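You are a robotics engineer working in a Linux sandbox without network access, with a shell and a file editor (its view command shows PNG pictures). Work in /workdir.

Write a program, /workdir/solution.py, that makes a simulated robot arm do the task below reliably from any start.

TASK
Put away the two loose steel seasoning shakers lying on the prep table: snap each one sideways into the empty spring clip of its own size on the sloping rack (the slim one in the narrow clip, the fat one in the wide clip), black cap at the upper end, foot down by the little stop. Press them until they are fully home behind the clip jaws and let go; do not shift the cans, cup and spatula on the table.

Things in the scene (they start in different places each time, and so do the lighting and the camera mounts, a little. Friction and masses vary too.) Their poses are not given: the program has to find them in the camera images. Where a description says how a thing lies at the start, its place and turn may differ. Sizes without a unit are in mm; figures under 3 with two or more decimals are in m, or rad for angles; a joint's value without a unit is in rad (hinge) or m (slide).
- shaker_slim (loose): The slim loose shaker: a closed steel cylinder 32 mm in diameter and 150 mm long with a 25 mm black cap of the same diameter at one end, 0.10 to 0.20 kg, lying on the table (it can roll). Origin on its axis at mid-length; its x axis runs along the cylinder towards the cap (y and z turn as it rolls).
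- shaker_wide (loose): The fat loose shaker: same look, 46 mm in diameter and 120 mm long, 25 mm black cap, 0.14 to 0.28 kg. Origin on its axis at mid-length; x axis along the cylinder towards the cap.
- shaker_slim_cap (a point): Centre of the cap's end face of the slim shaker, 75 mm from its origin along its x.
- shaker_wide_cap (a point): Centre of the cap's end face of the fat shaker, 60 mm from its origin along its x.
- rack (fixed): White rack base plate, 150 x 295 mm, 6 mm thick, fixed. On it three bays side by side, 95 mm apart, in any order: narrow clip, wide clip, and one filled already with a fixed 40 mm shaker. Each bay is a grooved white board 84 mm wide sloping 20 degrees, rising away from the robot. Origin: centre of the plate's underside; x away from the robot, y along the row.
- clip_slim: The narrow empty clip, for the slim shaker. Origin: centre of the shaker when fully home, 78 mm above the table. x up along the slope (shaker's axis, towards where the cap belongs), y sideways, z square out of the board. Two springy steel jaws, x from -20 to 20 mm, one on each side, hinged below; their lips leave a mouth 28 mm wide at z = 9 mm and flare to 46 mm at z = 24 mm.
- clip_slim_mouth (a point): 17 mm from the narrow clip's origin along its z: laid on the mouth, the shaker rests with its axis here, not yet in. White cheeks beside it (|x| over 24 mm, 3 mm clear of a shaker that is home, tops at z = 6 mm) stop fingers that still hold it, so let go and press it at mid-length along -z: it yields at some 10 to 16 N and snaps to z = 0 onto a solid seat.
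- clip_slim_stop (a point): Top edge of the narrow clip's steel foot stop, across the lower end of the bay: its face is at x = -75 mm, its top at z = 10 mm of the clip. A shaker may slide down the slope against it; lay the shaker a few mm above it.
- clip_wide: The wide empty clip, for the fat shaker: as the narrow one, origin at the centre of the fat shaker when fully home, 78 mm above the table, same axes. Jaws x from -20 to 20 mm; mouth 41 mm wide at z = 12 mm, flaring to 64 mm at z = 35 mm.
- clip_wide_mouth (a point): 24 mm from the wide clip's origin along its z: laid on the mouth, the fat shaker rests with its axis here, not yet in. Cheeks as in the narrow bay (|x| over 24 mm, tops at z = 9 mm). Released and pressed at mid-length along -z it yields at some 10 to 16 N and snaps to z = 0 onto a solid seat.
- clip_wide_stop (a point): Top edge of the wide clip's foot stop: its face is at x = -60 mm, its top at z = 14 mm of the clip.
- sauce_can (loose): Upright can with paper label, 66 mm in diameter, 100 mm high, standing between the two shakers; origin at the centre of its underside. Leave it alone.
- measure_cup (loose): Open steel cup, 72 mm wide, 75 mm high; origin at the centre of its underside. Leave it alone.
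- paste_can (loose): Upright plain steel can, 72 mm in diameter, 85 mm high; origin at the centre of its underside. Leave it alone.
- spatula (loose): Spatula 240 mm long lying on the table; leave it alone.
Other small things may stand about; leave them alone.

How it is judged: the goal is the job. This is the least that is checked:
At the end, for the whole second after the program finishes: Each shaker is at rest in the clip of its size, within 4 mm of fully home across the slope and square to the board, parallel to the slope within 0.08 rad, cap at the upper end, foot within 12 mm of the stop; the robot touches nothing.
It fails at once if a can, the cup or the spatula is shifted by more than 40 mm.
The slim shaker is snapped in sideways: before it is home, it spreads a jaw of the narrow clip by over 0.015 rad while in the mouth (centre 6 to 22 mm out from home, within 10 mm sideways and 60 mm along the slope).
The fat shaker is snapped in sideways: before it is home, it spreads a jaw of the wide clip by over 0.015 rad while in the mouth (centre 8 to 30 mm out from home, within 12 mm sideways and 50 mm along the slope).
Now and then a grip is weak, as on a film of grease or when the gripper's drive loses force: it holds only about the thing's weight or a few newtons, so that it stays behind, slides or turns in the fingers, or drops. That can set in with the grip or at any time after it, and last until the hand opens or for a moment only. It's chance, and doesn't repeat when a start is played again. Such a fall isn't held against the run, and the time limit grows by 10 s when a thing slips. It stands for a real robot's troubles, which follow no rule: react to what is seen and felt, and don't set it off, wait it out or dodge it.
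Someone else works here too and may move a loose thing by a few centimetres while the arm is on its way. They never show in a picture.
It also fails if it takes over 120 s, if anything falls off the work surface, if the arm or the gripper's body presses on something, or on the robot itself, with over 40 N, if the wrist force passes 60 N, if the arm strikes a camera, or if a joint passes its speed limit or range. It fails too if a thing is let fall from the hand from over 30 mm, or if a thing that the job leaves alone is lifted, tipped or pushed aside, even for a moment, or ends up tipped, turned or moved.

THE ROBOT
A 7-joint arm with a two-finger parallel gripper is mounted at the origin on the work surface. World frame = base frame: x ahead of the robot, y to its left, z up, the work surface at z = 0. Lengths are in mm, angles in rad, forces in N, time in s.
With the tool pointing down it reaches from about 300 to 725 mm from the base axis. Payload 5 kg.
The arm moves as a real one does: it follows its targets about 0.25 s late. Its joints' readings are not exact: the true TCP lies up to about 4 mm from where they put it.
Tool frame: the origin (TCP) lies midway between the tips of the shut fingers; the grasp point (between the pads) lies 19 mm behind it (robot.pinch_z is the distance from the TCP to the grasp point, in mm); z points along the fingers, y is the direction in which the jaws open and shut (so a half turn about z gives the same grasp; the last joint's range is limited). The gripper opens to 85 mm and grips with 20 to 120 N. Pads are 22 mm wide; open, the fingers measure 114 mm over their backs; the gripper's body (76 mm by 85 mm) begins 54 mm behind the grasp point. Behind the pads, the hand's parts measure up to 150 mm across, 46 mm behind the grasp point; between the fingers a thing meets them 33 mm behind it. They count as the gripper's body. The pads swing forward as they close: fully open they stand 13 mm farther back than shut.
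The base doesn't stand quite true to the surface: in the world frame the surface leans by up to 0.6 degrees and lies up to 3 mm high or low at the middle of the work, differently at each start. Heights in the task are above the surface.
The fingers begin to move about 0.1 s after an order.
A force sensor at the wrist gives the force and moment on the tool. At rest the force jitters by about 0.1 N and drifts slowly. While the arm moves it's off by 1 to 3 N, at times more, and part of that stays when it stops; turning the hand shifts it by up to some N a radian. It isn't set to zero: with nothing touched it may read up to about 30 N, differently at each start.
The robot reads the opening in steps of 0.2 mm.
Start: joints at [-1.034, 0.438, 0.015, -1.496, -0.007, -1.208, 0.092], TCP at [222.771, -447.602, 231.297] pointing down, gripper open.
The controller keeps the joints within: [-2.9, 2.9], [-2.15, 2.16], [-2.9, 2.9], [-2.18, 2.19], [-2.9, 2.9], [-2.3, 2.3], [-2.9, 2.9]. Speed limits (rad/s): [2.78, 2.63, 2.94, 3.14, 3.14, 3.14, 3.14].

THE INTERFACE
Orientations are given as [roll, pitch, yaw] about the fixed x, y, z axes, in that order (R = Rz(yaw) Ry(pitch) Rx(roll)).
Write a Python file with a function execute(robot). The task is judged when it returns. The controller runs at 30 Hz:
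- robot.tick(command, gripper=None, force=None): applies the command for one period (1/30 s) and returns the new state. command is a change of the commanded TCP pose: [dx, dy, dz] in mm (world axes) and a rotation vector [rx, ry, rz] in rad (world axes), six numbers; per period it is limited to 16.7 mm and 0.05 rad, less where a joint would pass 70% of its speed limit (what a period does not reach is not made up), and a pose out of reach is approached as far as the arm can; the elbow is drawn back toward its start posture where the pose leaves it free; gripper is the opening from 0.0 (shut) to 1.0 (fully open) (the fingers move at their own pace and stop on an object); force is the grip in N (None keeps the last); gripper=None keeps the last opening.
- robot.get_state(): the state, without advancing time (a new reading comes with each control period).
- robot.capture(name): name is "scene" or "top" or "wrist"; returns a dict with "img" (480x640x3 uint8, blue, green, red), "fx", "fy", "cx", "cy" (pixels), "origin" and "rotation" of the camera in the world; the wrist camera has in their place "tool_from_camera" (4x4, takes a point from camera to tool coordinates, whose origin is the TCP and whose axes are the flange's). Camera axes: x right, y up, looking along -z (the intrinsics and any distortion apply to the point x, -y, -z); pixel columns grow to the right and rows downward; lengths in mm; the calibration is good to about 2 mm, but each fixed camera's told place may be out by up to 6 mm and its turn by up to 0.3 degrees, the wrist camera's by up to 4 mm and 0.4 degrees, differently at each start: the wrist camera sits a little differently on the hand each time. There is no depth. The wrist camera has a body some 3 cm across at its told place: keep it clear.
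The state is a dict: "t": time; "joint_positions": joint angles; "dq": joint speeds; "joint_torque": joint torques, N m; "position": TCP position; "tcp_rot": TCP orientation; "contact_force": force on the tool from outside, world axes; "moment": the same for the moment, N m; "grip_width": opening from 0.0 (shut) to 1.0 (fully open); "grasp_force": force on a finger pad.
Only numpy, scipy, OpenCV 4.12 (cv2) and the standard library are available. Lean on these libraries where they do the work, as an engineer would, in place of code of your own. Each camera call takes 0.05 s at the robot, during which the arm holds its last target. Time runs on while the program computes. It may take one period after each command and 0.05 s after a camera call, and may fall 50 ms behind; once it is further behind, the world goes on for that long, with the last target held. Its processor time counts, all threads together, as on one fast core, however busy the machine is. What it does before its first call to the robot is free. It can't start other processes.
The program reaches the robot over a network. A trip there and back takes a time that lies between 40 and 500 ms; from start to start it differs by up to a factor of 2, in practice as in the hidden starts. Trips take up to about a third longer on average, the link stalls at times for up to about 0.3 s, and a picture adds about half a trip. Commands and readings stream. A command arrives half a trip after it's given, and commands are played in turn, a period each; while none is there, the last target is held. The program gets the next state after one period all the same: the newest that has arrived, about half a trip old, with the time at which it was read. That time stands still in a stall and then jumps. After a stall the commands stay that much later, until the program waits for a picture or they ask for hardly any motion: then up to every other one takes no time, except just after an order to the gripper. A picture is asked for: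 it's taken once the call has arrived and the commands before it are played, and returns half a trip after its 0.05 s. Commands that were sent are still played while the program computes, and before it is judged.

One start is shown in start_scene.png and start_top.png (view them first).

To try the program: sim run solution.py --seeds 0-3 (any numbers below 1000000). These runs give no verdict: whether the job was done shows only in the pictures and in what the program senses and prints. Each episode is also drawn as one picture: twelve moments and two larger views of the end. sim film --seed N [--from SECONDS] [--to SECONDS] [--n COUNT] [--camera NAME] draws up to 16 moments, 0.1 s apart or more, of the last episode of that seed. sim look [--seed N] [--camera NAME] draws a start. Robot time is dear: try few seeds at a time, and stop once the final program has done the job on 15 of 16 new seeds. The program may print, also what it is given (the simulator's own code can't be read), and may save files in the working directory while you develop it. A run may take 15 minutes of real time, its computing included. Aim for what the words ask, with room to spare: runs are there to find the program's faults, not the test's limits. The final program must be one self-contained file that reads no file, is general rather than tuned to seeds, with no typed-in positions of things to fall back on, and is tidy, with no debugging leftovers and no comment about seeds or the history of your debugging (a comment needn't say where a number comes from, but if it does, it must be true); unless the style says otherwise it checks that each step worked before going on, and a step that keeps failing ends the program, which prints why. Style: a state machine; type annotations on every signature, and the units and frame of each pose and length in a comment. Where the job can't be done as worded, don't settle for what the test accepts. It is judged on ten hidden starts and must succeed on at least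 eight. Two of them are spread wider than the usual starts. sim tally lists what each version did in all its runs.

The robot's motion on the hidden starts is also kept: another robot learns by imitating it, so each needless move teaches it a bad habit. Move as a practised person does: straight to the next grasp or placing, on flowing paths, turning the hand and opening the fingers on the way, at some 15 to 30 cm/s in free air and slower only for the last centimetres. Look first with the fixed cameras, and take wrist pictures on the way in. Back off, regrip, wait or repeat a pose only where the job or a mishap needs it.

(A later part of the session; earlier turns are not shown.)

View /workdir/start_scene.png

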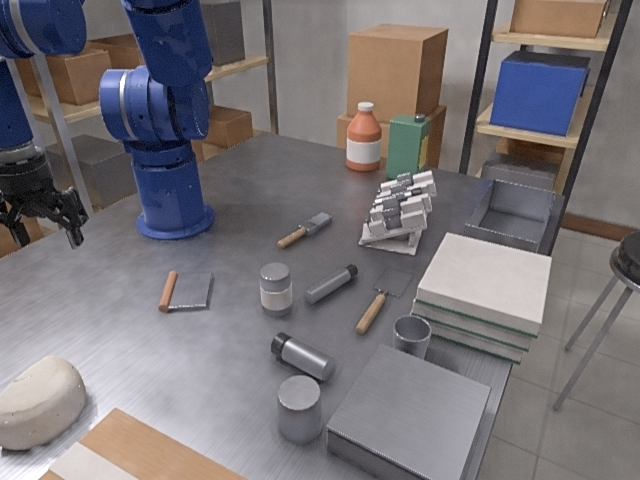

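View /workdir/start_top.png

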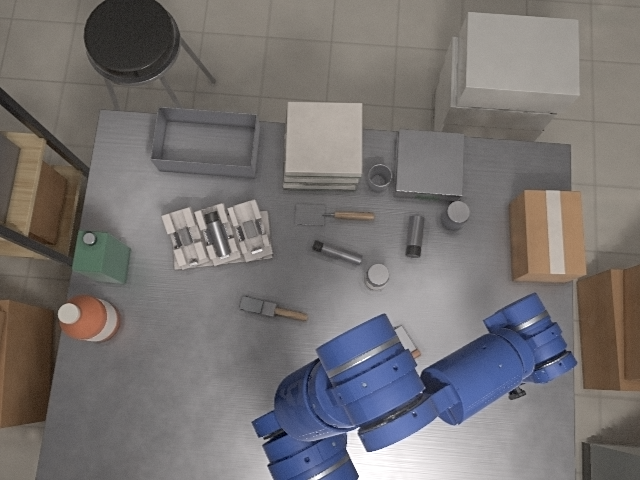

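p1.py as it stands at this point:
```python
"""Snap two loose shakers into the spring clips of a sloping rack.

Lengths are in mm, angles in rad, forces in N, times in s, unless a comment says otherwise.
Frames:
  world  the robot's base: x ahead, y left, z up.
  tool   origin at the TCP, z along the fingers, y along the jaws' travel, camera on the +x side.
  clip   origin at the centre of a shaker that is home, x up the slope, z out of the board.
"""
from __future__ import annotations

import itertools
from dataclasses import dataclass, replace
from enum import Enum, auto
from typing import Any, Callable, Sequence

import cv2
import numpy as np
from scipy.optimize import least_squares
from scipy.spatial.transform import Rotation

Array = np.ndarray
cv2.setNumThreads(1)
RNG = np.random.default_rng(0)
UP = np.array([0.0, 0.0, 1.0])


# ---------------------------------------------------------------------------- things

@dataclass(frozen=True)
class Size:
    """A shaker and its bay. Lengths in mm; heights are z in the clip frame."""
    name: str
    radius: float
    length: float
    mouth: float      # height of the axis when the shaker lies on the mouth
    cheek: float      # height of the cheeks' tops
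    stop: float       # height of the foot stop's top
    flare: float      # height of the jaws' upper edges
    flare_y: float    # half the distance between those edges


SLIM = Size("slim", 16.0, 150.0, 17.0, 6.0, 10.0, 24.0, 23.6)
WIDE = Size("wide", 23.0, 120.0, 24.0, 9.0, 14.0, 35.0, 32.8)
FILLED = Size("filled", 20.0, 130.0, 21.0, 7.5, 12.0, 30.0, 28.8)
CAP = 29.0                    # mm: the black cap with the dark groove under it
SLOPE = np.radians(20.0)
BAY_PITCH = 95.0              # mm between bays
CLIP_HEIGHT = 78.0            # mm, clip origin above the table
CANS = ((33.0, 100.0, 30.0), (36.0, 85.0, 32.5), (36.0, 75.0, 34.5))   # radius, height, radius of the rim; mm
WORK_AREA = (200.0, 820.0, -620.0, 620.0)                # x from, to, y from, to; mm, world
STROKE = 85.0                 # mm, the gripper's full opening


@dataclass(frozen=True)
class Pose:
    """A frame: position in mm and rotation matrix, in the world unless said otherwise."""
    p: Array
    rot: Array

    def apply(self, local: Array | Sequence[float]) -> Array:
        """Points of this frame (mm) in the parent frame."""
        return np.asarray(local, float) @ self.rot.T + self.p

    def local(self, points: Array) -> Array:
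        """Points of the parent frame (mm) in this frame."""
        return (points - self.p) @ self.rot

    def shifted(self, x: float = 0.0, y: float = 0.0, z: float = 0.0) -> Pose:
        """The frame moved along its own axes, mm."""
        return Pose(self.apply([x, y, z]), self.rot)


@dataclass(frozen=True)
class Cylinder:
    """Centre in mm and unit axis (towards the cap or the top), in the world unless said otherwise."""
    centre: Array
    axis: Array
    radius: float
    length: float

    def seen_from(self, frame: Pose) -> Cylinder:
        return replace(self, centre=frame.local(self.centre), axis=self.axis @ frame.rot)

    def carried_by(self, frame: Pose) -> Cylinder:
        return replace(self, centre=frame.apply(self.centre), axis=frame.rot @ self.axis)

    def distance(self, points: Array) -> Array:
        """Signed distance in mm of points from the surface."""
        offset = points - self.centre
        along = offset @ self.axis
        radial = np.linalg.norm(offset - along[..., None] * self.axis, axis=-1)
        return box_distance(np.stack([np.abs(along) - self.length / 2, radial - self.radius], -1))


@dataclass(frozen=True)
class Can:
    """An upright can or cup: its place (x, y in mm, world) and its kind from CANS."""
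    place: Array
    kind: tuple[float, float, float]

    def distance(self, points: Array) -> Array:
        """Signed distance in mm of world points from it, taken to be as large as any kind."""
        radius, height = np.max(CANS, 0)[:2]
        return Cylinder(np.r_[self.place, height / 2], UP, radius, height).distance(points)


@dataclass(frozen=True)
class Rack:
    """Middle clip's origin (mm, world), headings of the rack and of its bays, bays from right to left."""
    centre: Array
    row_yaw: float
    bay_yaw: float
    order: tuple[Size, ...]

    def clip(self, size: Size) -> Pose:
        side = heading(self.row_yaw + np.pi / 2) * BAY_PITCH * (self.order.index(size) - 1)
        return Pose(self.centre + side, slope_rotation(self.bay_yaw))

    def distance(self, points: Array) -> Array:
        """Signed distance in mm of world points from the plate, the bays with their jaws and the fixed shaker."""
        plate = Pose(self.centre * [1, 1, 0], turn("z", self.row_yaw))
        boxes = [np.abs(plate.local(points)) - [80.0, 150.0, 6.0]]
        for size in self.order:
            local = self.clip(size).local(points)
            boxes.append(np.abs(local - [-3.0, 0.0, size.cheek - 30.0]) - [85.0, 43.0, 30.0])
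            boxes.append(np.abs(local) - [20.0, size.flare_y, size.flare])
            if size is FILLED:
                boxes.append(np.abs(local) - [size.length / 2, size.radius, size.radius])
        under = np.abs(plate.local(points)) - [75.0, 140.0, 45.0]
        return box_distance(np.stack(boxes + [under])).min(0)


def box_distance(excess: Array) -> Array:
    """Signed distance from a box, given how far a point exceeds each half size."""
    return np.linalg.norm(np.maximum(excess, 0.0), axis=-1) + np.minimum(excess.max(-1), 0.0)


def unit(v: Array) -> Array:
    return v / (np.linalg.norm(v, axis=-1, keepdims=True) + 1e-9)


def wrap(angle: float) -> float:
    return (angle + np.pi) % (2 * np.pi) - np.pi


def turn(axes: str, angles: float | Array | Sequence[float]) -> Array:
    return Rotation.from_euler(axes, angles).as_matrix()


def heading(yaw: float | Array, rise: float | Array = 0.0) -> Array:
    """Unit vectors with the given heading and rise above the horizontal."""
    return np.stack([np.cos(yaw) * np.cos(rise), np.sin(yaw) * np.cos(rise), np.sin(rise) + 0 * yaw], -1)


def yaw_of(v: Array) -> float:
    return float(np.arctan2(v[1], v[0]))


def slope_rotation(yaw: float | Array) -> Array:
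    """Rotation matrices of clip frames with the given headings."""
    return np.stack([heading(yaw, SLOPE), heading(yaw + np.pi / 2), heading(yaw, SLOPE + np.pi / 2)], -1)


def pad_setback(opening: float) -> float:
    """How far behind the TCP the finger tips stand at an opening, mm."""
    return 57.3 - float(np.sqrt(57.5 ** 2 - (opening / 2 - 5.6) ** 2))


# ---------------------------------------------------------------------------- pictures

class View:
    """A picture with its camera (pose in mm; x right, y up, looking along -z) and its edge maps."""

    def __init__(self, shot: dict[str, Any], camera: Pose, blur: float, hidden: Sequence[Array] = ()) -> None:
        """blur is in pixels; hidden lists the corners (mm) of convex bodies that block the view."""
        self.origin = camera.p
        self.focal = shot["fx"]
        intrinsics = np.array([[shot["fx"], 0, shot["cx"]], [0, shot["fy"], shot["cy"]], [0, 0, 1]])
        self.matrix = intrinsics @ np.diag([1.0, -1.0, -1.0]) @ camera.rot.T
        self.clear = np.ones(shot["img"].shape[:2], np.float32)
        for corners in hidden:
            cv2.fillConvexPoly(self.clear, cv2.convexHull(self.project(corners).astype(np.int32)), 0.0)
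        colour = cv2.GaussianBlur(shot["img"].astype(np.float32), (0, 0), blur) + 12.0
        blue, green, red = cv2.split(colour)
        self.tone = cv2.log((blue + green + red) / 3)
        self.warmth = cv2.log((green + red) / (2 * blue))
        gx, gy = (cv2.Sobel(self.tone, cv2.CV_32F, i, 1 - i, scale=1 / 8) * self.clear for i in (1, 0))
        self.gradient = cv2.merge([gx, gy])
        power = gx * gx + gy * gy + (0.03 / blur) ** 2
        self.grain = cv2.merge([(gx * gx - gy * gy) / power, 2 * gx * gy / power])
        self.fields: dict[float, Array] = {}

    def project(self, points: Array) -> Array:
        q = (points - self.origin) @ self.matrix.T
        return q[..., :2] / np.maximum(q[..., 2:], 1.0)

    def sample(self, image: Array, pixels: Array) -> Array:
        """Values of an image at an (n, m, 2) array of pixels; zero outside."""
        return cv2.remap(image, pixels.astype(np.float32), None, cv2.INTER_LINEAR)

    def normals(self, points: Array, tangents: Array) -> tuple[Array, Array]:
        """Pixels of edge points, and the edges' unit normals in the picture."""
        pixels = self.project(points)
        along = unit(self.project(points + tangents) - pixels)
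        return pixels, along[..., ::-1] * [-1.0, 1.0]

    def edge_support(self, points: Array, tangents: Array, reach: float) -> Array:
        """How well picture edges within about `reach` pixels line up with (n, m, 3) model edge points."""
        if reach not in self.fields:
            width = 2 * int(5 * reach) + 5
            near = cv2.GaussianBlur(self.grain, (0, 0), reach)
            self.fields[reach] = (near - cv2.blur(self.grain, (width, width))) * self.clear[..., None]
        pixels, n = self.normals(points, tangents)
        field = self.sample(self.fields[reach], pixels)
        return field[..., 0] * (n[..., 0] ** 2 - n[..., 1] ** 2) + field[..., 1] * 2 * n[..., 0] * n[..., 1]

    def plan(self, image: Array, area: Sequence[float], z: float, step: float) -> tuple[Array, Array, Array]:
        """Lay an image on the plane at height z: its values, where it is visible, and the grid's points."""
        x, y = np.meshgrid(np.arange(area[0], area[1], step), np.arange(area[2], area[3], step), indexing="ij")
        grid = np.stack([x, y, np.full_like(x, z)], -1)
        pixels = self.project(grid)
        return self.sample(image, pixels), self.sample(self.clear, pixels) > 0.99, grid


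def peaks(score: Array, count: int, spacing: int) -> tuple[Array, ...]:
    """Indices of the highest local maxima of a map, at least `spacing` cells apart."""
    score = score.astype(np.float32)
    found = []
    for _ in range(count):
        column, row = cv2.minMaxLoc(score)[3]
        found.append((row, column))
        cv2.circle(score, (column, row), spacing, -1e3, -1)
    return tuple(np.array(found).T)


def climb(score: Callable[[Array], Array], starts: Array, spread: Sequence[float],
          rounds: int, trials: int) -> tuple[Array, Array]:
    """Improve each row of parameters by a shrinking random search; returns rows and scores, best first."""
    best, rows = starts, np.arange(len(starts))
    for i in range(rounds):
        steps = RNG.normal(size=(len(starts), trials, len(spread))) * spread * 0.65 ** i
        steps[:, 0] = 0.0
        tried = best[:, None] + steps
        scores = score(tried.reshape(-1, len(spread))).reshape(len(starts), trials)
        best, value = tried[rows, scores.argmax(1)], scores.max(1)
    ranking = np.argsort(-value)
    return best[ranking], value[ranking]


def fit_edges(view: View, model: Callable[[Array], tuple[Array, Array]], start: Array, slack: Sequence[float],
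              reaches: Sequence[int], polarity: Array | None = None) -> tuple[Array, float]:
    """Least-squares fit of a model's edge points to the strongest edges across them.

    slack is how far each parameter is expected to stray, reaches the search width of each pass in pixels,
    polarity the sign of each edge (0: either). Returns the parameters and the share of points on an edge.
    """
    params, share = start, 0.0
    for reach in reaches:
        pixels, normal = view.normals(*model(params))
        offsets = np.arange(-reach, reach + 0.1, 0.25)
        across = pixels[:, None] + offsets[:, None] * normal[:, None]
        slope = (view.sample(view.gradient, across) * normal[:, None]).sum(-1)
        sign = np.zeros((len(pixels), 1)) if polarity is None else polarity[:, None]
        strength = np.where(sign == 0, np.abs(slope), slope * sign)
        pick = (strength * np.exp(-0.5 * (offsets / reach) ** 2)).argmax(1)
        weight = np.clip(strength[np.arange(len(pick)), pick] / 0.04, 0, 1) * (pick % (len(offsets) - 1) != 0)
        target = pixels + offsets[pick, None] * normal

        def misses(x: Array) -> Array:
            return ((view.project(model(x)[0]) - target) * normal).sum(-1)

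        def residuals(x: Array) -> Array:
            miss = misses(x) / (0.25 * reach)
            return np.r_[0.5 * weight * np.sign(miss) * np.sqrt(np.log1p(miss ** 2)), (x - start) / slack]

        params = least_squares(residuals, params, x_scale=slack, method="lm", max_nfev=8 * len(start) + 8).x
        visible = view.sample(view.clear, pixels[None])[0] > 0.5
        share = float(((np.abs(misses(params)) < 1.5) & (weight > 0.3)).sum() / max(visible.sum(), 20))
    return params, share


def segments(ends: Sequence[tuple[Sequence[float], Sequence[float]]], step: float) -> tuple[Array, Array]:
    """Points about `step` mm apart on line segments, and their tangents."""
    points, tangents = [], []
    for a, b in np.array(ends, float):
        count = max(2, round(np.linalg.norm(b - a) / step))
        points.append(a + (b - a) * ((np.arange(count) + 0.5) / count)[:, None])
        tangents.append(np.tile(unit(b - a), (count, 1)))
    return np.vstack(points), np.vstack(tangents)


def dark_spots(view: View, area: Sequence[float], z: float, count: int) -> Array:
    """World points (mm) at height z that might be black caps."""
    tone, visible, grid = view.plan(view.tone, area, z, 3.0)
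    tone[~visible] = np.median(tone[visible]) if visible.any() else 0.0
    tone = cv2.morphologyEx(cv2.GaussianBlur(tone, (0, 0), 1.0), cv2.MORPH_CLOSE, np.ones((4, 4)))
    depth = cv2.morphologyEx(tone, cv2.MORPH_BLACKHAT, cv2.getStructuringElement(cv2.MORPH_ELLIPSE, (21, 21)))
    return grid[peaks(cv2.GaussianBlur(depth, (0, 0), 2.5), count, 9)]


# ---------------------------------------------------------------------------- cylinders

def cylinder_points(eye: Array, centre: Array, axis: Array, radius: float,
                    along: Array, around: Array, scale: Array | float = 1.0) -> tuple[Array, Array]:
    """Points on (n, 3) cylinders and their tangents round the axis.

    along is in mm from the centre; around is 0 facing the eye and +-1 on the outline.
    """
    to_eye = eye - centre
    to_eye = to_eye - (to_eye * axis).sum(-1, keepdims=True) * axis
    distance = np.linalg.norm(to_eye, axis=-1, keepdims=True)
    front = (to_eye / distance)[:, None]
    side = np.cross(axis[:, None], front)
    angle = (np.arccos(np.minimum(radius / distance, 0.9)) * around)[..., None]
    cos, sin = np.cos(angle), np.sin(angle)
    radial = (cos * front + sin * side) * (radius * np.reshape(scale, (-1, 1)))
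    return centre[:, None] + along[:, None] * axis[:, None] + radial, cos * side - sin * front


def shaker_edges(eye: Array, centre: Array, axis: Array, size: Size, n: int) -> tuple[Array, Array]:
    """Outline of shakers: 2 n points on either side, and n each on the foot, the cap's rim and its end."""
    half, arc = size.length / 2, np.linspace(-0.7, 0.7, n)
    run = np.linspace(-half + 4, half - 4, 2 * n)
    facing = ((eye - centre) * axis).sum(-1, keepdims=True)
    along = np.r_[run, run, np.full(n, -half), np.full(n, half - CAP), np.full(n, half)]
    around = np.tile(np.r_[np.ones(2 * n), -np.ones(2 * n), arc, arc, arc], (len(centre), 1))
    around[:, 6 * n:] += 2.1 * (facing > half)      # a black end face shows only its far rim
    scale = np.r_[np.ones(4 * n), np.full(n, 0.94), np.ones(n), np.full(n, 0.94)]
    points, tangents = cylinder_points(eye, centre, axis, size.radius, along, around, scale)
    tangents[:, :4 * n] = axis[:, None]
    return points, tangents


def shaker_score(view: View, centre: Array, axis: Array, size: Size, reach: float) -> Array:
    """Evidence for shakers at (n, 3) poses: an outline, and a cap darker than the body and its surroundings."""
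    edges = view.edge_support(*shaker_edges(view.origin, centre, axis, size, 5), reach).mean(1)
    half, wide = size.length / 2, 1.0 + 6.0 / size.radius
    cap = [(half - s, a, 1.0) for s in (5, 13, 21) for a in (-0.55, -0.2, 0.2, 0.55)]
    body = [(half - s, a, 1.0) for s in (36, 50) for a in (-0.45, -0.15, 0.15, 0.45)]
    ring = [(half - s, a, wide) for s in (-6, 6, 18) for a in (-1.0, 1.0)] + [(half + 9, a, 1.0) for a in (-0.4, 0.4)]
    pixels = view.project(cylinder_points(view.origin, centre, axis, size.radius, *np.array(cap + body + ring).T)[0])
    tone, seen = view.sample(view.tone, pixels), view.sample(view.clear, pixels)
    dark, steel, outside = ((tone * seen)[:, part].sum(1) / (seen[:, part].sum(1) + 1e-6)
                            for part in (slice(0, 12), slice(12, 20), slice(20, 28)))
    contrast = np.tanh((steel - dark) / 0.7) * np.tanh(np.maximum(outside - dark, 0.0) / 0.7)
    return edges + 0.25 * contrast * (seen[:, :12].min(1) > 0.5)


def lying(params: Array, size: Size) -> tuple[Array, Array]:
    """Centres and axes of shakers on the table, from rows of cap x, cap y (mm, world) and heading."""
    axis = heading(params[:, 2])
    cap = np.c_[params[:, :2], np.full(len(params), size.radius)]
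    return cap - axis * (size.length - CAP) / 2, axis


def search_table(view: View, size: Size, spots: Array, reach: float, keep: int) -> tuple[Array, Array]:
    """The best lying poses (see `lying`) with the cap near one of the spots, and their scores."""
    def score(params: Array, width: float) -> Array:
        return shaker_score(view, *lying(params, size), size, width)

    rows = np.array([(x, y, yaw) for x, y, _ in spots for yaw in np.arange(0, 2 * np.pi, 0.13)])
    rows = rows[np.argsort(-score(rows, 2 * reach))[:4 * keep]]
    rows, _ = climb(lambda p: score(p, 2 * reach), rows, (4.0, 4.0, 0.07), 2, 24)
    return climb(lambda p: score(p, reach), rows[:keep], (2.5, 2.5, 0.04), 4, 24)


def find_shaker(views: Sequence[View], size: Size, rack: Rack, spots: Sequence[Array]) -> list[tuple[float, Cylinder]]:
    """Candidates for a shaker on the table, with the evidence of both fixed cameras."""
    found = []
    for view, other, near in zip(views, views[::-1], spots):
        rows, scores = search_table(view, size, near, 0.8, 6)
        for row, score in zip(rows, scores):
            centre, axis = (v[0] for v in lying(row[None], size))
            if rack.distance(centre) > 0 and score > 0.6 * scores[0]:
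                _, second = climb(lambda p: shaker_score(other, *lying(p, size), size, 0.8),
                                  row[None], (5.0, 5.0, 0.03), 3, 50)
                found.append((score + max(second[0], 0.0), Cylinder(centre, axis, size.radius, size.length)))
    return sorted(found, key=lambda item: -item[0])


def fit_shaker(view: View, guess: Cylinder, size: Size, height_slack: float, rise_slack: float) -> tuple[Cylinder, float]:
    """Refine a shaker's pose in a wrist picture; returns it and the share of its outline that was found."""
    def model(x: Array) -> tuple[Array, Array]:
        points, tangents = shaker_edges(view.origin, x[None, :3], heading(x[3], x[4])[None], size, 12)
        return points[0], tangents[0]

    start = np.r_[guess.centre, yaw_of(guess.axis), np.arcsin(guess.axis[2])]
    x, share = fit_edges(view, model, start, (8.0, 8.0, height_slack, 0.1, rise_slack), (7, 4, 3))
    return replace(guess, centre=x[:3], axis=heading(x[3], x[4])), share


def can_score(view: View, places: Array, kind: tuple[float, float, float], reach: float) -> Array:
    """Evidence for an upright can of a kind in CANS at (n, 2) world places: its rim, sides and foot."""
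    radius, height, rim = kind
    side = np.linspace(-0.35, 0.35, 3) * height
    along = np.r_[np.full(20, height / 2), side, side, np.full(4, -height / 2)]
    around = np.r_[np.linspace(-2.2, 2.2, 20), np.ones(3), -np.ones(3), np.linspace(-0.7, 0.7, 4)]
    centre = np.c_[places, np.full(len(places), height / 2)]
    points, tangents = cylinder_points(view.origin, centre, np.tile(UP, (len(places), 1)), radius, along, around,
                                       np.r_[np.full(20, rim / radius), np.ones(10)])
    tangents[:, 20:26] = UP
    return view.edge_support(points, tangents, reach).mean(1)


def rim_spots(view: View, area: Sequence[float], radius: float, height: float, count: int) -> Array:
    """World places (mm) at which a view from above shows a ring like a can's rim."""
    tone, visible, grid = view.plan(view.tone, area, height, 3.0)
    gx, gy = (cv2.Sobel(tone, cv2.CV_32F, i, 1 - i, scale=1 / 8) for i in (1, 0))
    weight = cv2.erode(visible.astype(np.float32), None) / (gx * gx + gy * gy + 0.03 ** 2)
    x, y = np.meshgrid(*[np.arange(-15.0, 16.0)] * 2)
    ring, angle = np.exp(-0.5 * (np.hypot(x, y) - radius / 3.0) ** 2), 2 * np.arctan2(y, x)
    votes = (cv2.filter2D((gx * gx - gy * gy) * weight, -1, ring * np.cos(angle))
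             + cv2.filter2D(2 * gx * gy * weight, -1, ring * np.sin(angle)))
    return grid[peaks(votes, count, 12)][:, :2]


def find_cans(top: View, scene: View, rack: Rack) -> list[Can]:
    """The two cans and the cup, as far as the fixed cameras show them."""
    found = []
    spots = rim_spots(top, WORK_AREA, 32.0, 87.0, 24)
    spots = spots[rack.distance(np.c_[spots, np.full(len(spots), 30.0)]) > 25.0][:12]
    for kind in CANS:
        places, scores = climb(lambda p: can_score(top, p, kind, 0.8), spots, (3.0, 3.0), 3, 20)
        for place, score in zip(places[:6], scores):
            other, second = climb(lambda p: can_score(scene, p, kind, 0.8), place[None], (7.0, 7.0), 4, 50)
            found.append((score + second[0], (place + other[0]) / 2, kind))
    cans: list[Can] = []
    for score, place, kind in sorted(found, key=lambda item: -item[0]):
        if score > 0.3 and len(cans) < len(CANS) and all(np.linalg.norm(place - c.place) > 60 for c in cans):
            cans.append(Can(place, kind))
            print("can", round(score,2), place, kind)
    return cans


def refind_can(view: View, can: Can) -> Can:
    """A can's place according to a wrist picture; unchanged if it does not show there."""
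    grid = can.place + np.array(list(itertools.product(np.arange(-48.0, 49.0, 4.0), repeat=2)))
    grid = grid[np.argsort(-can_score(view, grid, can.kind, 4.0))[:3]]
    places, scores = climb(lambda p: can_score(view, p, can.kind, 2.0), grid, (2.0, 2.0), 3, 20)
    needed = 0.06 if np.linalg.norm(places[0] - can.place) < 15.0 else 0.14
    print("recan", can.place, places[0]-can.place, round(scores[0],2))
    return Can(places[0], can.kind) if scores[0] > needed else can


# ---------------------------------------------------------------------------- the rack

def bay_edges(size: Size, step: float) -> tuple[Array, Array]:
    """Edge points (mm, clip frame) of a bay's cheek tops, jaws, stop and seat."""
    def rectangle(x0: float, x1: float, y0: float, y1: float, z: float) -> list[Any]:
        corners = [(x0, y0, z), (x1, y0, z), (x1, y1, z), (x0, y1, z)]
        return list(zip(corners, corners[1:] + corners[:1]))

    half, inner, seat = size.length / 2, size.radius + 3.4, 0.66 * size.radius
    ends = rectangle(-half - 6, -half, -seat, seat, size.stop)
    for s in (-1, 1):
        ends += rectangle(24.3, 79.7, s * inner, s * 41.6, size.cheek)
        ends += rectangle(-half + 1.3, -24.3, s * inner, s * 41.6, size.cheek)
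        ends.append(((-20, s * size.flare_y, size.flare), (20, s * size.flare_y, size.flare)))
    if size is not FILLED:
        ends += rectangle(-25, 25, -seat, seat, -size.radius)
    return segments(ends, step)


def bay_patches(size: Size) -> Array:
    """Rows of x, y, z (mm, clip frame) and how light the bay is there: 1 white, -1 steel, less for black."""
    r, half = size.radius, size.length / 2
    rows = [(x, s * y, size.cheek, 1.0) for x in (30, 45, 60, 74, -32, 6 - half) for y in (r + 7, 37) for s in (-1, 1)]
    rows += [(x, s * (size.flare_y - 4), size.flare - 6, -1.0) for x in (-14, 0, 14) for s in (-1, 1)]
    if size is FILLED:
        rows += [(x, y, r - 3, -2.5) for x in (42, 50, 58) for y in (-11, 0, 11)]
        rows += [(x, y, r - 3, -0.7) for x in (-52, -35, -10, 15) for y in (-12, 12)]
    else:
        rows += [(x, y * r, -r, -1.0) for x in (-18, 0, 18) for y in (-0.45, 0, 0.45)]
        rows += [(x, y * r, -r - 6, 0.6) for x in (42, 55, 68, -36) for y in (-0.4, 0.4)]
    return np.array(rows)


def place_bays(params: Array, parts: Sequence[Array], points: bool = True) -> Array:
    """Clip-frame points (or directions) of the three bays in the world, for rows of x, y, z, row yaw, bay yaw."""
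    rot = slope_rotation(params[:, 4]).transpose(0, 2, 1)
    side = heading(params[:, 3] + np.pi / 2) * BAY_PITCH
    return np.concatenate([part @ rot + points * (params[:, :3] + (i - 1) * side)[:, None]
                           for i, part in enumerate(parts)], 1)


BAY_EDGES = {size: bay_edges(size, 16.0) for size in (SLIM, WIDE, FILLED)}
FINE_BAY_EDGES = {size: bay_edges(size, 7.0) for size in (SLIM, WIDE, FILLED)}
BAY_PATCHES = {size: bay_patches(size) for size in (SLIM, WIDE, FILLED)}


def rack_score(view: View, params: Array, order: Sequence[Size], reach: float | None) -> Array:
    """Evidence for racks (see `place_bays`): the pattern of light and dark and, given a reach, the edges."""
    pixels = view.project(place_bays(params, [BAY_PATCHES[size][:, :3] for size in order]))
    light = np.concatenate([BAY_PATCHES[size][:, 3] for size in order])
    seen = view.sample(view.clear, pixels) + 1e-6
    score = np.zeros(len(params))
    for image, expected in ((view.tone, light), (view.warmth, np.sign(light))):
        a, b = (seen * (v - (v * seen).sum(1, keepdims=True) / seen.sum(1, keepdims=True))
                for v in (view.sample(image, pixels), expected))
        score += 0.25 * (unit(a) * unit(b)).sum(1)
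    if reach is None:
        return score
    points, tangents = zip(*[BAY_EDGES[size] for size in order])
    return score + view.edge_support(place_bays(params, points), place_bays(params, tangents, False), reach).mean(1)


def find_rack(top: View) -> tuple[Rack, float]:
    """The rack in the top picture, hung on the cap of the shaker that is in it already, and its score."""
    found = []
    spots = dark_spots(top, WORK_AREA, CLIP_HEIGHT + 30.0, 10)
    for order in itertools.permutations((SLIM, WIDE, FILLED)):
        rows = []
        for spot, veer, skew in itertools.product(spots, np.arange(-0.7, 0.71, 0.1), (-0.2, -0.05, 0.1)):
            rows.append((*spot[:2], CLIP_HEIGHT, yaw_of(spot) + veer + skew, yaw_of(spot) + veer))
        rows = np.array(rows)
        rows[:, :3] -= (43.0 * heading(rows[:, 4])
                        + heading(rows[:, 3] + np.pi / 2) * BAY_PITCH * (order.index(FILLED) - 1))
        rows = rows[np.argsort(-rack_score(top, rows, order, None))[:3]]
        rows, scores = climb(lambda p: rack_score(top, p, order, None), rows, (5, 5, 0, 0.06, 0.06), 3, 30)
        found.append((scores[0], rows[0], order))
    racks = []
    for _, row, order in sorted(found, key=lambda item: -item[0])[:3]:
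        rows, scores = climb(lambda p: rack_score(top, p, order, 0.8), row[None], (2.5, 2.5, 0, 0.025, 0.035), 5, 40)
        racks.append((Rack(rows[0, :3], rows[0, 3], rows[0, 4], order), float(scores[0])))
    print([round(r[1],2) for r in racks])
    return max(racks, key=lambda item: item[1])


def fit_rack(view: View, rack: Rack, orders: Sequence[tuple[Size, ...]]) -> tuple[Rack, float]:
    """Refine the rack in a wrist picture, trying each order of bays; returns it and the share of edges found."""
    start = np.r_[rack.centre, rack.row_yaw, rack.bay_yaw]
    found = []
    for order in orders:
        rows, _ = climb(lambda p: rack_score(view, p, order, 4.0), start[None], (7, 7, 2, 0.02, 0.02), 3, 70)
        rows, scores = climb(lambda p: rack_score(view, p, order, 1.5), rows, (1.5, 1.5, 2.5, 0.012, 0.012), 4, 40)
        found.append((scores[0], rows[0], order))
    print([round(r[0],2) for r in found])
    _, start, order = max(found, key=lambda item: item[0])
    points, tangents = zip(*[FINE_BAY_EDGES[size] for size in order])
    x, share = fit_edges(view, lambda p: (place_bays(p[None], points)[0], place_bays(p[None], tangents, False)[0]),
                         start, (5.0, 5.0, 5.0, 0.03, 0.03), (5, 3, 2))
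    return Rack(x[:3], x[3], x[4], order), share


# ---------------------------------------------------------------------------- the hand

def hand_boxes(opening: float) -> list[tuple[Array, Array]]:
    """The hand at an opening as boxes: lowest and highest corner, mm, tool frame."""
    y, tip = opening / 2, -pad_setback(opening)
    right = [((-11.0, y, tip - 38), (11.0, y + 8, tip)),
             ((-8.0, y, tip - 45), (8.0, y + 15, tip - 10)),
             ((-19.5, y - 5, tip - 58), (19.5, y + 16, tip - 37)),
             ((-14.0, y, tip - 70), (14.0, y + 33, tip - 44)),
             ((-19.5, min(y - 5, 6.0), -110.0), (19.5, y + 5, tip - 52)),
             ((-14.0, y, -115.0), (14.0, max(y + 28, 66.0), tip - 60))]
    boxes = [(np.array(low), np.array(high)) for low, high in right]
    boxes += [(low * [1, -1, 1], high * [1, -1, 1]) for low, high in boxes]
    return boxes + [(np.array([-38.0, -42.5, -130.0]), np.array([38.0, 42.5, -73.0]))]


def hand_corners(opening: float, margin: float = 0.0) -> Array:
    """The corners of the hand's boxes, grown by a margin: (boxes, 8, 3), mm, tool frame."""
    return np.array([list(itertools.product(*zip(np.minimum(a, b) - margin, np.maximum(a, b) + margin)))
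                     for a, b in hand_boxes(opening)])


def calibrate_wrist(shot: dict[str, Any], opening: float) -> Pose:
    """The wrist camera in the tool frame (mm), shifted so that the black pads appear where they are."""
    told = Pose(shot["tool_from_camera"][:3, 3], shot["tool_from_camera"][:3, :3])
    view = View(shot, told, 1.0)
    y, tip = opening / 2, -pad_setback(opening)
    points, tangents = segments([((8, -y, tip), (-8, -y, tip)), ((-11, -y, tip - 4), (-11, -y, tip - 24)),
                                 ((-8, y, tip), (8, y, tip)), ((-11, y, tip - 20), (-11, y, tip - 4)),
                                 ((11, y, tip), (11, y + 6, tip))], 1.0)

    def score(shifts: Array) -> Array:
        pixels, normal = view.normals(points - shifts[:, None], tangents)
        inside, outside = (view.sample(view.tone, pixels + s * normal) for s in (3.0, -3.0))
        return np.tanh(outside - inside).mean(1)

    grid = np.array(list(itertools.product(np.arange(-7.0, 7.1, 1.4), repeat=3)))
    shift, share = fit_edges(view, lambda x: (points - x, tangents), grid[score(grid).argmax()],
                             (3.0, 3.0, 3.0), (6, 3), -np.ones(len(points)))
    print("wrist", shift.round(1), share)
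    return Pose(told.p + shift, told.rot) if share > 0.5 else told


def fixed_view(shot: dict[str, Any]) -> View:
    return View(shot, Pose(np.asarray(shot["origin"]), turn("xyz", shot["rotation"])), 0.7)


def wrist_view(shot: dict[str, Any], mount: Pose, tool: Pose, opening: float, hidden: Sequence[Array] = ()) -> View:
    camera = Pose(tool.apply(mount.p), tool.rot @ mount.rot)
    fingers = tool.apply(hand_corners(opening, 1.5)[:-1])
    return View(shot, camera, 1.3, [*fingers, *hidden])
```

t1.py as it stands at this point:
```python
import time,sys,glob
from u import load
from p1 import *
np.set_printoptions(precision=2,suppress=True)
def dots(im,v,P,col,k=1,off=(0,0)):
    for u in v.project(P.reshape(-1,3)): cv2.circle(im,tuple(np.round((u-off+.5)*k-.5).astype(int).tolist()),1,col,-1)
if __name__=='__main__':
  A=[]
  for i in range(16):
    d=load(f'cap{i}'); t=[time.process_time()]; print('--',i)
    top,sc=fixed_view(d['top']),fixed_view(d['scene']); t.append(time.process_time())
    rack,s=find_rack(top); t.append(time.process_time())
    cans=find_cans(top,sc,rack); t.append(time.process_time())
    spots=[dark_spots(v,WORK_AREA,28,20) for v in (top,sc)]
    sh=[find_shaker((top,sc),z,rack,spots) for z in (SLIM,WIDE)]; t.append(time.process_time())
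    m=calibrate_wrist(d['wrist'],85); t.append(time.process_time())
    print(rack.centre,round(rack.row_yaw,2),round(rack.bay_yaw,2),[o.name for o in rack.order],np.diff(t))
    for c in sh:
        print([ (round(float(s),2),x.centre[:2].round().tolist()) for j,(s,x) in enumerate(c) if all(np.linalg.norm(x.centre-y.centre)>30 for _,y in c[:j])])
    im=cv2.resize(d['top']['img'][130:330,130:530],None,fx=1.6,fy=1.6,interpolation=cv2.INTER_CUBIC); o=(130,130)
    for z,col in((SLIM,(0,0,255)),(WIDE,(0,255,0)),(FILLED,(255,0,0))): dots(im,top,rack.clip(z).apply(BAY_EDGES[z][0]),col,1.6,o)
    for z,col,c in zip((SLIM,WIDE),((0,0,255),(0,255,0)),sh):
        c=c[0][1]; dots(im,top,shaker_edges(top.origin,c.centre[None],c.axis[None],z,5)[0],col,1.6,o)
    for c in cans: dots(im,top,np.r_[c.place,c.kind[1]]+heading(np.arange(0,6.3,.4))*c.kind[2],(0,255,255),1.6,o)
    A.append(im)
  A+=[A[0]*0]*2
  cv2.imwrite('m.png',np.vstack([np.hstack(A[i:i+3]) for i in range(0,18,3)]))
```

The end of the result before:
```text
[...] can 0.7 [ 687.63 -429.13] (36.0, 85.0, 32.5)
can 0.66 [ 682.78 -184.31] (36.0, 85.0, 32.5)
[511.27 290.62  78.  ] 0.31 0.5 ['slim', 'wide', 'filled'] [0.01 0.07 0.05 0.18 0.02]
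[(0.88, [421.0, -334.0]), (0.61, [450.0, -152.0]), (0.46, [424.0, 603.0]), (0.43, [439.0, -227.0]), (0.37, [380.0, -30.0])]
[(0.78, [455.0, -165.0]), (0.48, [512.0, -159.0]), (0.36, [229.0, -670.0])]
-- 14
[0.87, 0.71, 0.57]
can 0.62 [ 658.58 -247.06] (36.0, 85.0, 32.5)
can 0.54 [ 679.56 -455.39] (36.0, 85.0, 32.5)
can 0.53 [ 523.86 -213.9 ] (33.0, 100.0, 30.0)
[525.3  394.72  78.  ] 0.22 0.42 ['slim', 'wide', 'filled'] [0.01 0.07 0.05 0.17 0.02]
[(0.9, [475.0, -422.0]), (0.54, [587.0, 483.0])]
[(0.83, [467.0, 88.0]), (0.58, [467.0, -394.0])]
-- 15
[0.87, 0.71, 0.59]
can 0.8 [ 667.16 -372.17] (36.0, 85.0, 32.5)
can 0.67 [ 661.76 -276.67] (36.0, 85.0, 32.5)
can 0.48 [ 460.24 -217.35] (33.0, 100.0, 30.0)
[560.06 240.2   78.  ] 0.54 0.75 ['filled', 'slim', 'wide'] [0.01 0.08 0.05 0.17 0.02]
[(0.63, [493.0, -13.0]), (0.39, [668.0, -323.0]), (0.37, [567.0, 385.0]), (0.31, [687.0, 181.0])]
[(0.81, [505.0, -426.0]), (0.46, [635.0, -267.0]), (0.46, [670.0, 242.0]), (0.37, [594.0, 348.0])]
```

```bash
cd /workdir; python3 - <<'E'
s=open('p1.py').read()
def rep(a,b):
    global s
    assert a in s,a
    s=s.replace(a,b)
a=s.index('def search_table'); b=s.index('def fit_shaker')
s=s[:a]+'''def search_table(view: View, size: Size, spots: Array, reach: float, keep: int) -> tuple[Array, Array]:
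    """The best lying poses (see `lying`) with the cap near one of the spots, and their scores."""
    def score(params: Array, width: float) -> Array:
        return shaker_score(view, *lying(params, size), size, width)

    yaws = np.arange(0, 2 * np.pi, 0.13)
    rows = np.array([(x, y, yaw) for x, y, _ in spots for yaw in yaws])
    ranking = np.argsort(-score(rows, 2.5 * reach).reshape(len(spots), -1))[:, :3]
    rows = rows[(ranking + len(yaws) * np.arange(len(spots))[:, None]).ravel()]
    rows, _ = climb(lambda p: score(p, 2 * reach), rows, (5.0, 5.0, 0.08), 2, 20)
    return climb(lambda p: score(p, reach), rows[:keep], (3.0, 3.0, 0.05), 5, 24)


def find_shaker(views: Sequence[View], size: Size, rack: Rack, spots: Sequence[Array]) -> list[tuple[float, Cylinder]]:
    """Candidates for a shaker on the table with the evidence of both fixed cameras, best first."""
    found = []
    for view, other, near in zip(views, views[::-1], spots):
        rows, scores = search_table(view, size, near, 0.8, 10)
        for i, (row, score) in enumerate(zip(rows, scores)):
            if any(np.all(np.abs(row - earlier) < (8.0, 8.0, 0.15)) for earlier in rows[:i]):
                continue
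            seen, second = climb(lambda p: shaker_score(other, *lying(p, size), size, 0.8),
                                 row[None], (6.0, 6.0, 0.02), 4, 50)
            weights = np.maximum([score, second[0]], 0.01)
            centre, axis = lying(np.average([row, seen[0]], 0, weights ** 2)[None], size)
            if rack.distance(centre[0]) > 0:
                found.append((float(weights.sum()), Cylinder(centre[0], axis[0], size.radius, size.length)))
    return sorted(found, key=lambda item: -item[0])


def cap_spots(view: View, rack: Rack) -> Array:
    """Dark spots on the table, off the rack (mm, world)."""
    spots = dark_spots(view, WORK_AREA, 28.0, 28)
    return spots[rack.distance(spots) > 5.0][:14]


'''+s[b:]
open('p1.py','w').write(s)
t=open('t1.py').read()
t=t.replace('dark_spots(v,WORK_AREA,28,20)','cap_spots(v,rack)')
open('t1.py','w').write(t)
E
OMP_NUM_THREADS=1 python3 t1.py | sed 's/np.float64//g' | grep -E "^\[\(|--|slim" | cut -c1-120
```

```text
-- 0
[535.98 329.38  78.  ] 0.2 0.4 ['slim', 'wide', 'filled'] [0.02 0.08 0.05 0.24 0.02]
[(0.73, [466.0, 66.0]), (0.72, [396.0, -386.0]), (0.41, [525.0, 556.0]), (0.4, [416.0, 46.0]), (0.37, [686.0, -415.0]), 
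[(0.91, [390.0, -397.0]), (0.52, [457.0, 50.0]), (0.48, [500.0, -4.0]), (0.43, [428.0, 33.0]), (0.4, [494.0, 619.0]), (0
-- 1
[542.   323.14  78.  ] 0.23 0.43 ['wide', 'slim', 'filled'] [0.01 0.08 0.05 0.24 0.02]
[(0.84, [549.0, -83.0]), (0.57, [672.0, -72.0]), (0.55, [548.0, -382.0]), (0.51, [587.0, -31.0]), (0.46, [530.0, 536.0])
[(0.81, [546.0, -376.0]), (0.48, [862.0, 502.0]), (0.47, [653.0, -66.0]), (0.45, [567.0, -71.0]), (0.31, [498.0, 507.0])
-- 2
[584.61 261.41  78.  ] 0.57 0.78 ['filled', 'slim', 'wide'] [0.01 0.07 0.05 0.23 0.02]
[(1.02, [553.0, -363.0]), (0.81, [451.0, -104.0]), (0.58, [515.0, 0.0]), (0.56, [540.0, -20.0]), (0.46, [514.0, -414.0])
[(0.87, [457.0, -94.0]), (0.45, [539.0, -50.0]), (0.41, [229.0, -290.0]), (0.38, [535.0, -430.0]), (0.35, [388.0, -571.0
-- 3
[443.31 264.55  78.  ] 0.43 0.63 ['filled', 'wide', 'slim'] [0.01 0.08 0.05 0.24 0.02]
[(0.92, [465.0, -390.0]), (0.66, [595.0, -131.0]), (0.5, [770.0, 417.0]), (0.43, [805.0, 469.0]), (0.42, [873.0, 534.0])
[(0.74, [583.0, -127.0]), (0.39, [805.0, 459.0]), (0.36, [876.0, -395.0]), (0.34, [808.0, -394.0]), (0.33, [768.0, -228.
-- 4
[534.44 321.15  78.  ] 0.23 0.42 ['slim', 'filled', 'wide'] [0.01 0.07 0.05 0.23 0.02]
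[(0.97, [497.0, -354.0]), (0.62, [436.0, -38.0]), (0.44, [411.0, -124.0]), (0.43, [394.0, -387.0]), (0.41, [416.0, -63.0
[(0.76, [436.0, -51.0]), (0.61, [490.0, -367.0]), (0.48, [418.0, -420.0]), (0.47, [286.0, -196.0]), (0.4, [234.0, -295.0
-- 5
[468.58 321.39  78.  ] 0.35 0.55 ['wide', 'filled', 'slim'] [0.01 0.08 0.05 0.24 0.02]
[(0.83, [604.0, 63.0]), (0.71, [419.0, -312.0]), (0.55, [529.0, 98.0]), (0.46, [425.0, 559.0]), (0.31, [368.0, -274.0]),
[(0.92, [417.0, -300.0]), (0.59, [596.0, 44.0]), (0.36, [507.0, 28.0]), (0.33, [333.0, -243.0]), (0.23, [555.0, -584.0])
-- 6
[524.37 385.07  78.  ] 0.31 0.51 ['wide', 'filled', 'slim'] [0.01 0.08 0.05 0.23 0.02]
[(0.89, [486.0, 6.0]), (0.82, [606.0, 35.0]), (0.8, [373.0, -308.0]), (0.63, [526.0, 65.0]), (0.59, [489.0, 621.0]), (0.
[(0.92, [371.0, -292.0]), (0.68, [408.0, -207.0]), (0.65, [591.0, 29.0]), (0.6, [499.0, 9.0]), (0.47, [441.0, -230.0]), 
-- 7
[550.64 280.78  78.  ] 0.29 0.48 ['slim', 'filled', 'wide'] [0.01 0.07 0.05 0.26 0.02]
[(0.75, [540.0, 4.0]), (0.63, [498.0, -283.0]), (0.47, [374.0, -287.0]), (0.42, [516.0, 533.0]), (0.42, [281.0, -598.0])
[(0.93, [483.0, -278.0]), (0.58, [392.0, -290.0]), (0.45, [525.0, -5.0]), (0.44, [809.0, 255.0]), (0.38, [453.0, -51.0])
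-- 8
[506.47 227.55  78.  ] 0.51 0.72 ['slim', 'wide', 'filled'] [0.01 0.08 0.05 0.26 0.02]
[(0.78, [521.0, -272.0]), (0.76, [522.0, -57.0]), (0.52, [588.0, 46.0]), (0.44, [496.0, -330.0]), (0.43, [524.0, 40.0]),
[(1.01, [533.0, -50.0]), (0.66, [581.0, 29.0]), (0.55, [533.0, -279.0]), (0.37, [231.0, -76.0]), (0.33, [355.0, -591.0])
-- 9
[575.79 331.09  78.  ] 0.51 0.7 ['wide', 'filled', 'slim'] [0.01 0.08 0.05 0.22 0.02]
[(1.0, [534.0, -291.0]), (0.83, [588.0, 2.0]), (0.57, [541.0, -50.0]), (0.51, [435.0, -282.0]), (0.49, [538.0, 564.0]), 
[(1.1, [581.0, -9.0]), (0.69, [522.0, -299.0]), (0.55, [653.0, -27.0]), (0.5, [859.0, 501.0]), (0.46, [637.0, -123.0]), 
-- 10
[481.43 309.18  78.  ] 0.21 0.41 ['wide', 'slim', 'filled'] [0.01 0.08 0.05 0.25 0.02]
[(0.95, [428.0, -449.0]), (0.75, [480.0, -96.0]), (0.51, [388.0, -179.0]), (0.39, [221.0, -368.0]), (0.34, [499.0, 513.0
[(0.94, [466.0, -100.0]), (0.44, [410.0, -434.0]), (0.34, [384.0, -469.0]), (0.29, [214.0, -278.0]), (0.27, [759.0, -225
-- 11
[475.6  190.57  78.  ] 0.26 0.45 ['wide', 'slim', 'filled'] [0.01 0.08 0.05 0.25 0.02]
[(0.7, [546.0, -395.0]), (0.7, [450.0, -87.0]), (0.51, [665.0, -379.0]), (0.51, [646.0, -409.0]), (0.4, [470.0, 387.0]),
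[(0.81, [560.0, -389.0]), (0.62, [638.0, -339.0]), (0.33, [711.0, -415.0]), (0.3, [347.0, -568.0]), (0.3, [634.0, -446.0
-- 12
[536.65 336.49  78.  ] 0.27 0.47 ['slim', 'filled', 'wide'] [0.01 0.07 0.05 0.25 0.02]
[(0.83, [570.0, 41.0]), (0.7, [489.0, -255.0]), (0.52, [513.0, 545.0]), (0.41, [354.0, -500.0]), (0.39, [366.0, -660.0])
[(0.95, [499.0, -266.0]), (0.47, [242.0, -308.0]), (0.46, [357.0, -511.0]), (0.44, [459.0, 554.0]), (0.38, [213.0, -368.
-- 13
[511.43 290.75  78.  ] 0.31 0.5 ['slim', 'wide', 'filled'] [0.01 0.07 0.05 0.24 0.02]
[(0.88, [417.0, -334.0]), (0.66, [450.0, -158.0]), (0.46, [423.0, 604.0]), (0.42, [361.0, -203.0]), (0.42, [439.0, -227.
[(0.78, [454.0, -165.0]), (0.48, [513.0, -157.0]), (0.48, [413.0, -320.0]), (0.4, [343.0, -204.0]), (0.39, [438.0, 542.0
-- 14
[525.07 394.73  78.  ] 0.22 0.41 ['slim', 'wide', 'filled'] [0.01 0.07 0.05 0.26 0.02]
[(0.84, [472.0, -418.0]), (0.59, [447.0, 94.0]), (0.51, [568.0, 101.0]), (0.45, [548.0, -379.0]), (0.35, [489.0, 695.0])
[(0.83, [463.0, 92.0]), (0.48, [466.0, -395.0]), (0.35, [752.0, 9.0]), (0.32, [646.0, -220.0]), (0.29, [765.0, -221.0]),
-- 15
[559.88 240.11  78.  ] 0.54 0.75 ['filled', 'slim', 'wide'] [0.01 0.08 0.05 0.25 0.02]
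[(0.63, [524.0, -426.0]), (0.63, [506.0, -12.0]), (0.48, [659.0, 264.0]), (0.42, [664.0, -337.0]), (0.39, [625.0, -274.0
[(0.81, [508.0, -429.0]), (0.49, [496.0, -26.0]), (0.46, [636.0, -268.0]), (0.46, [663.0, 241.0]), (0.4, [767.0, -220.0]
```

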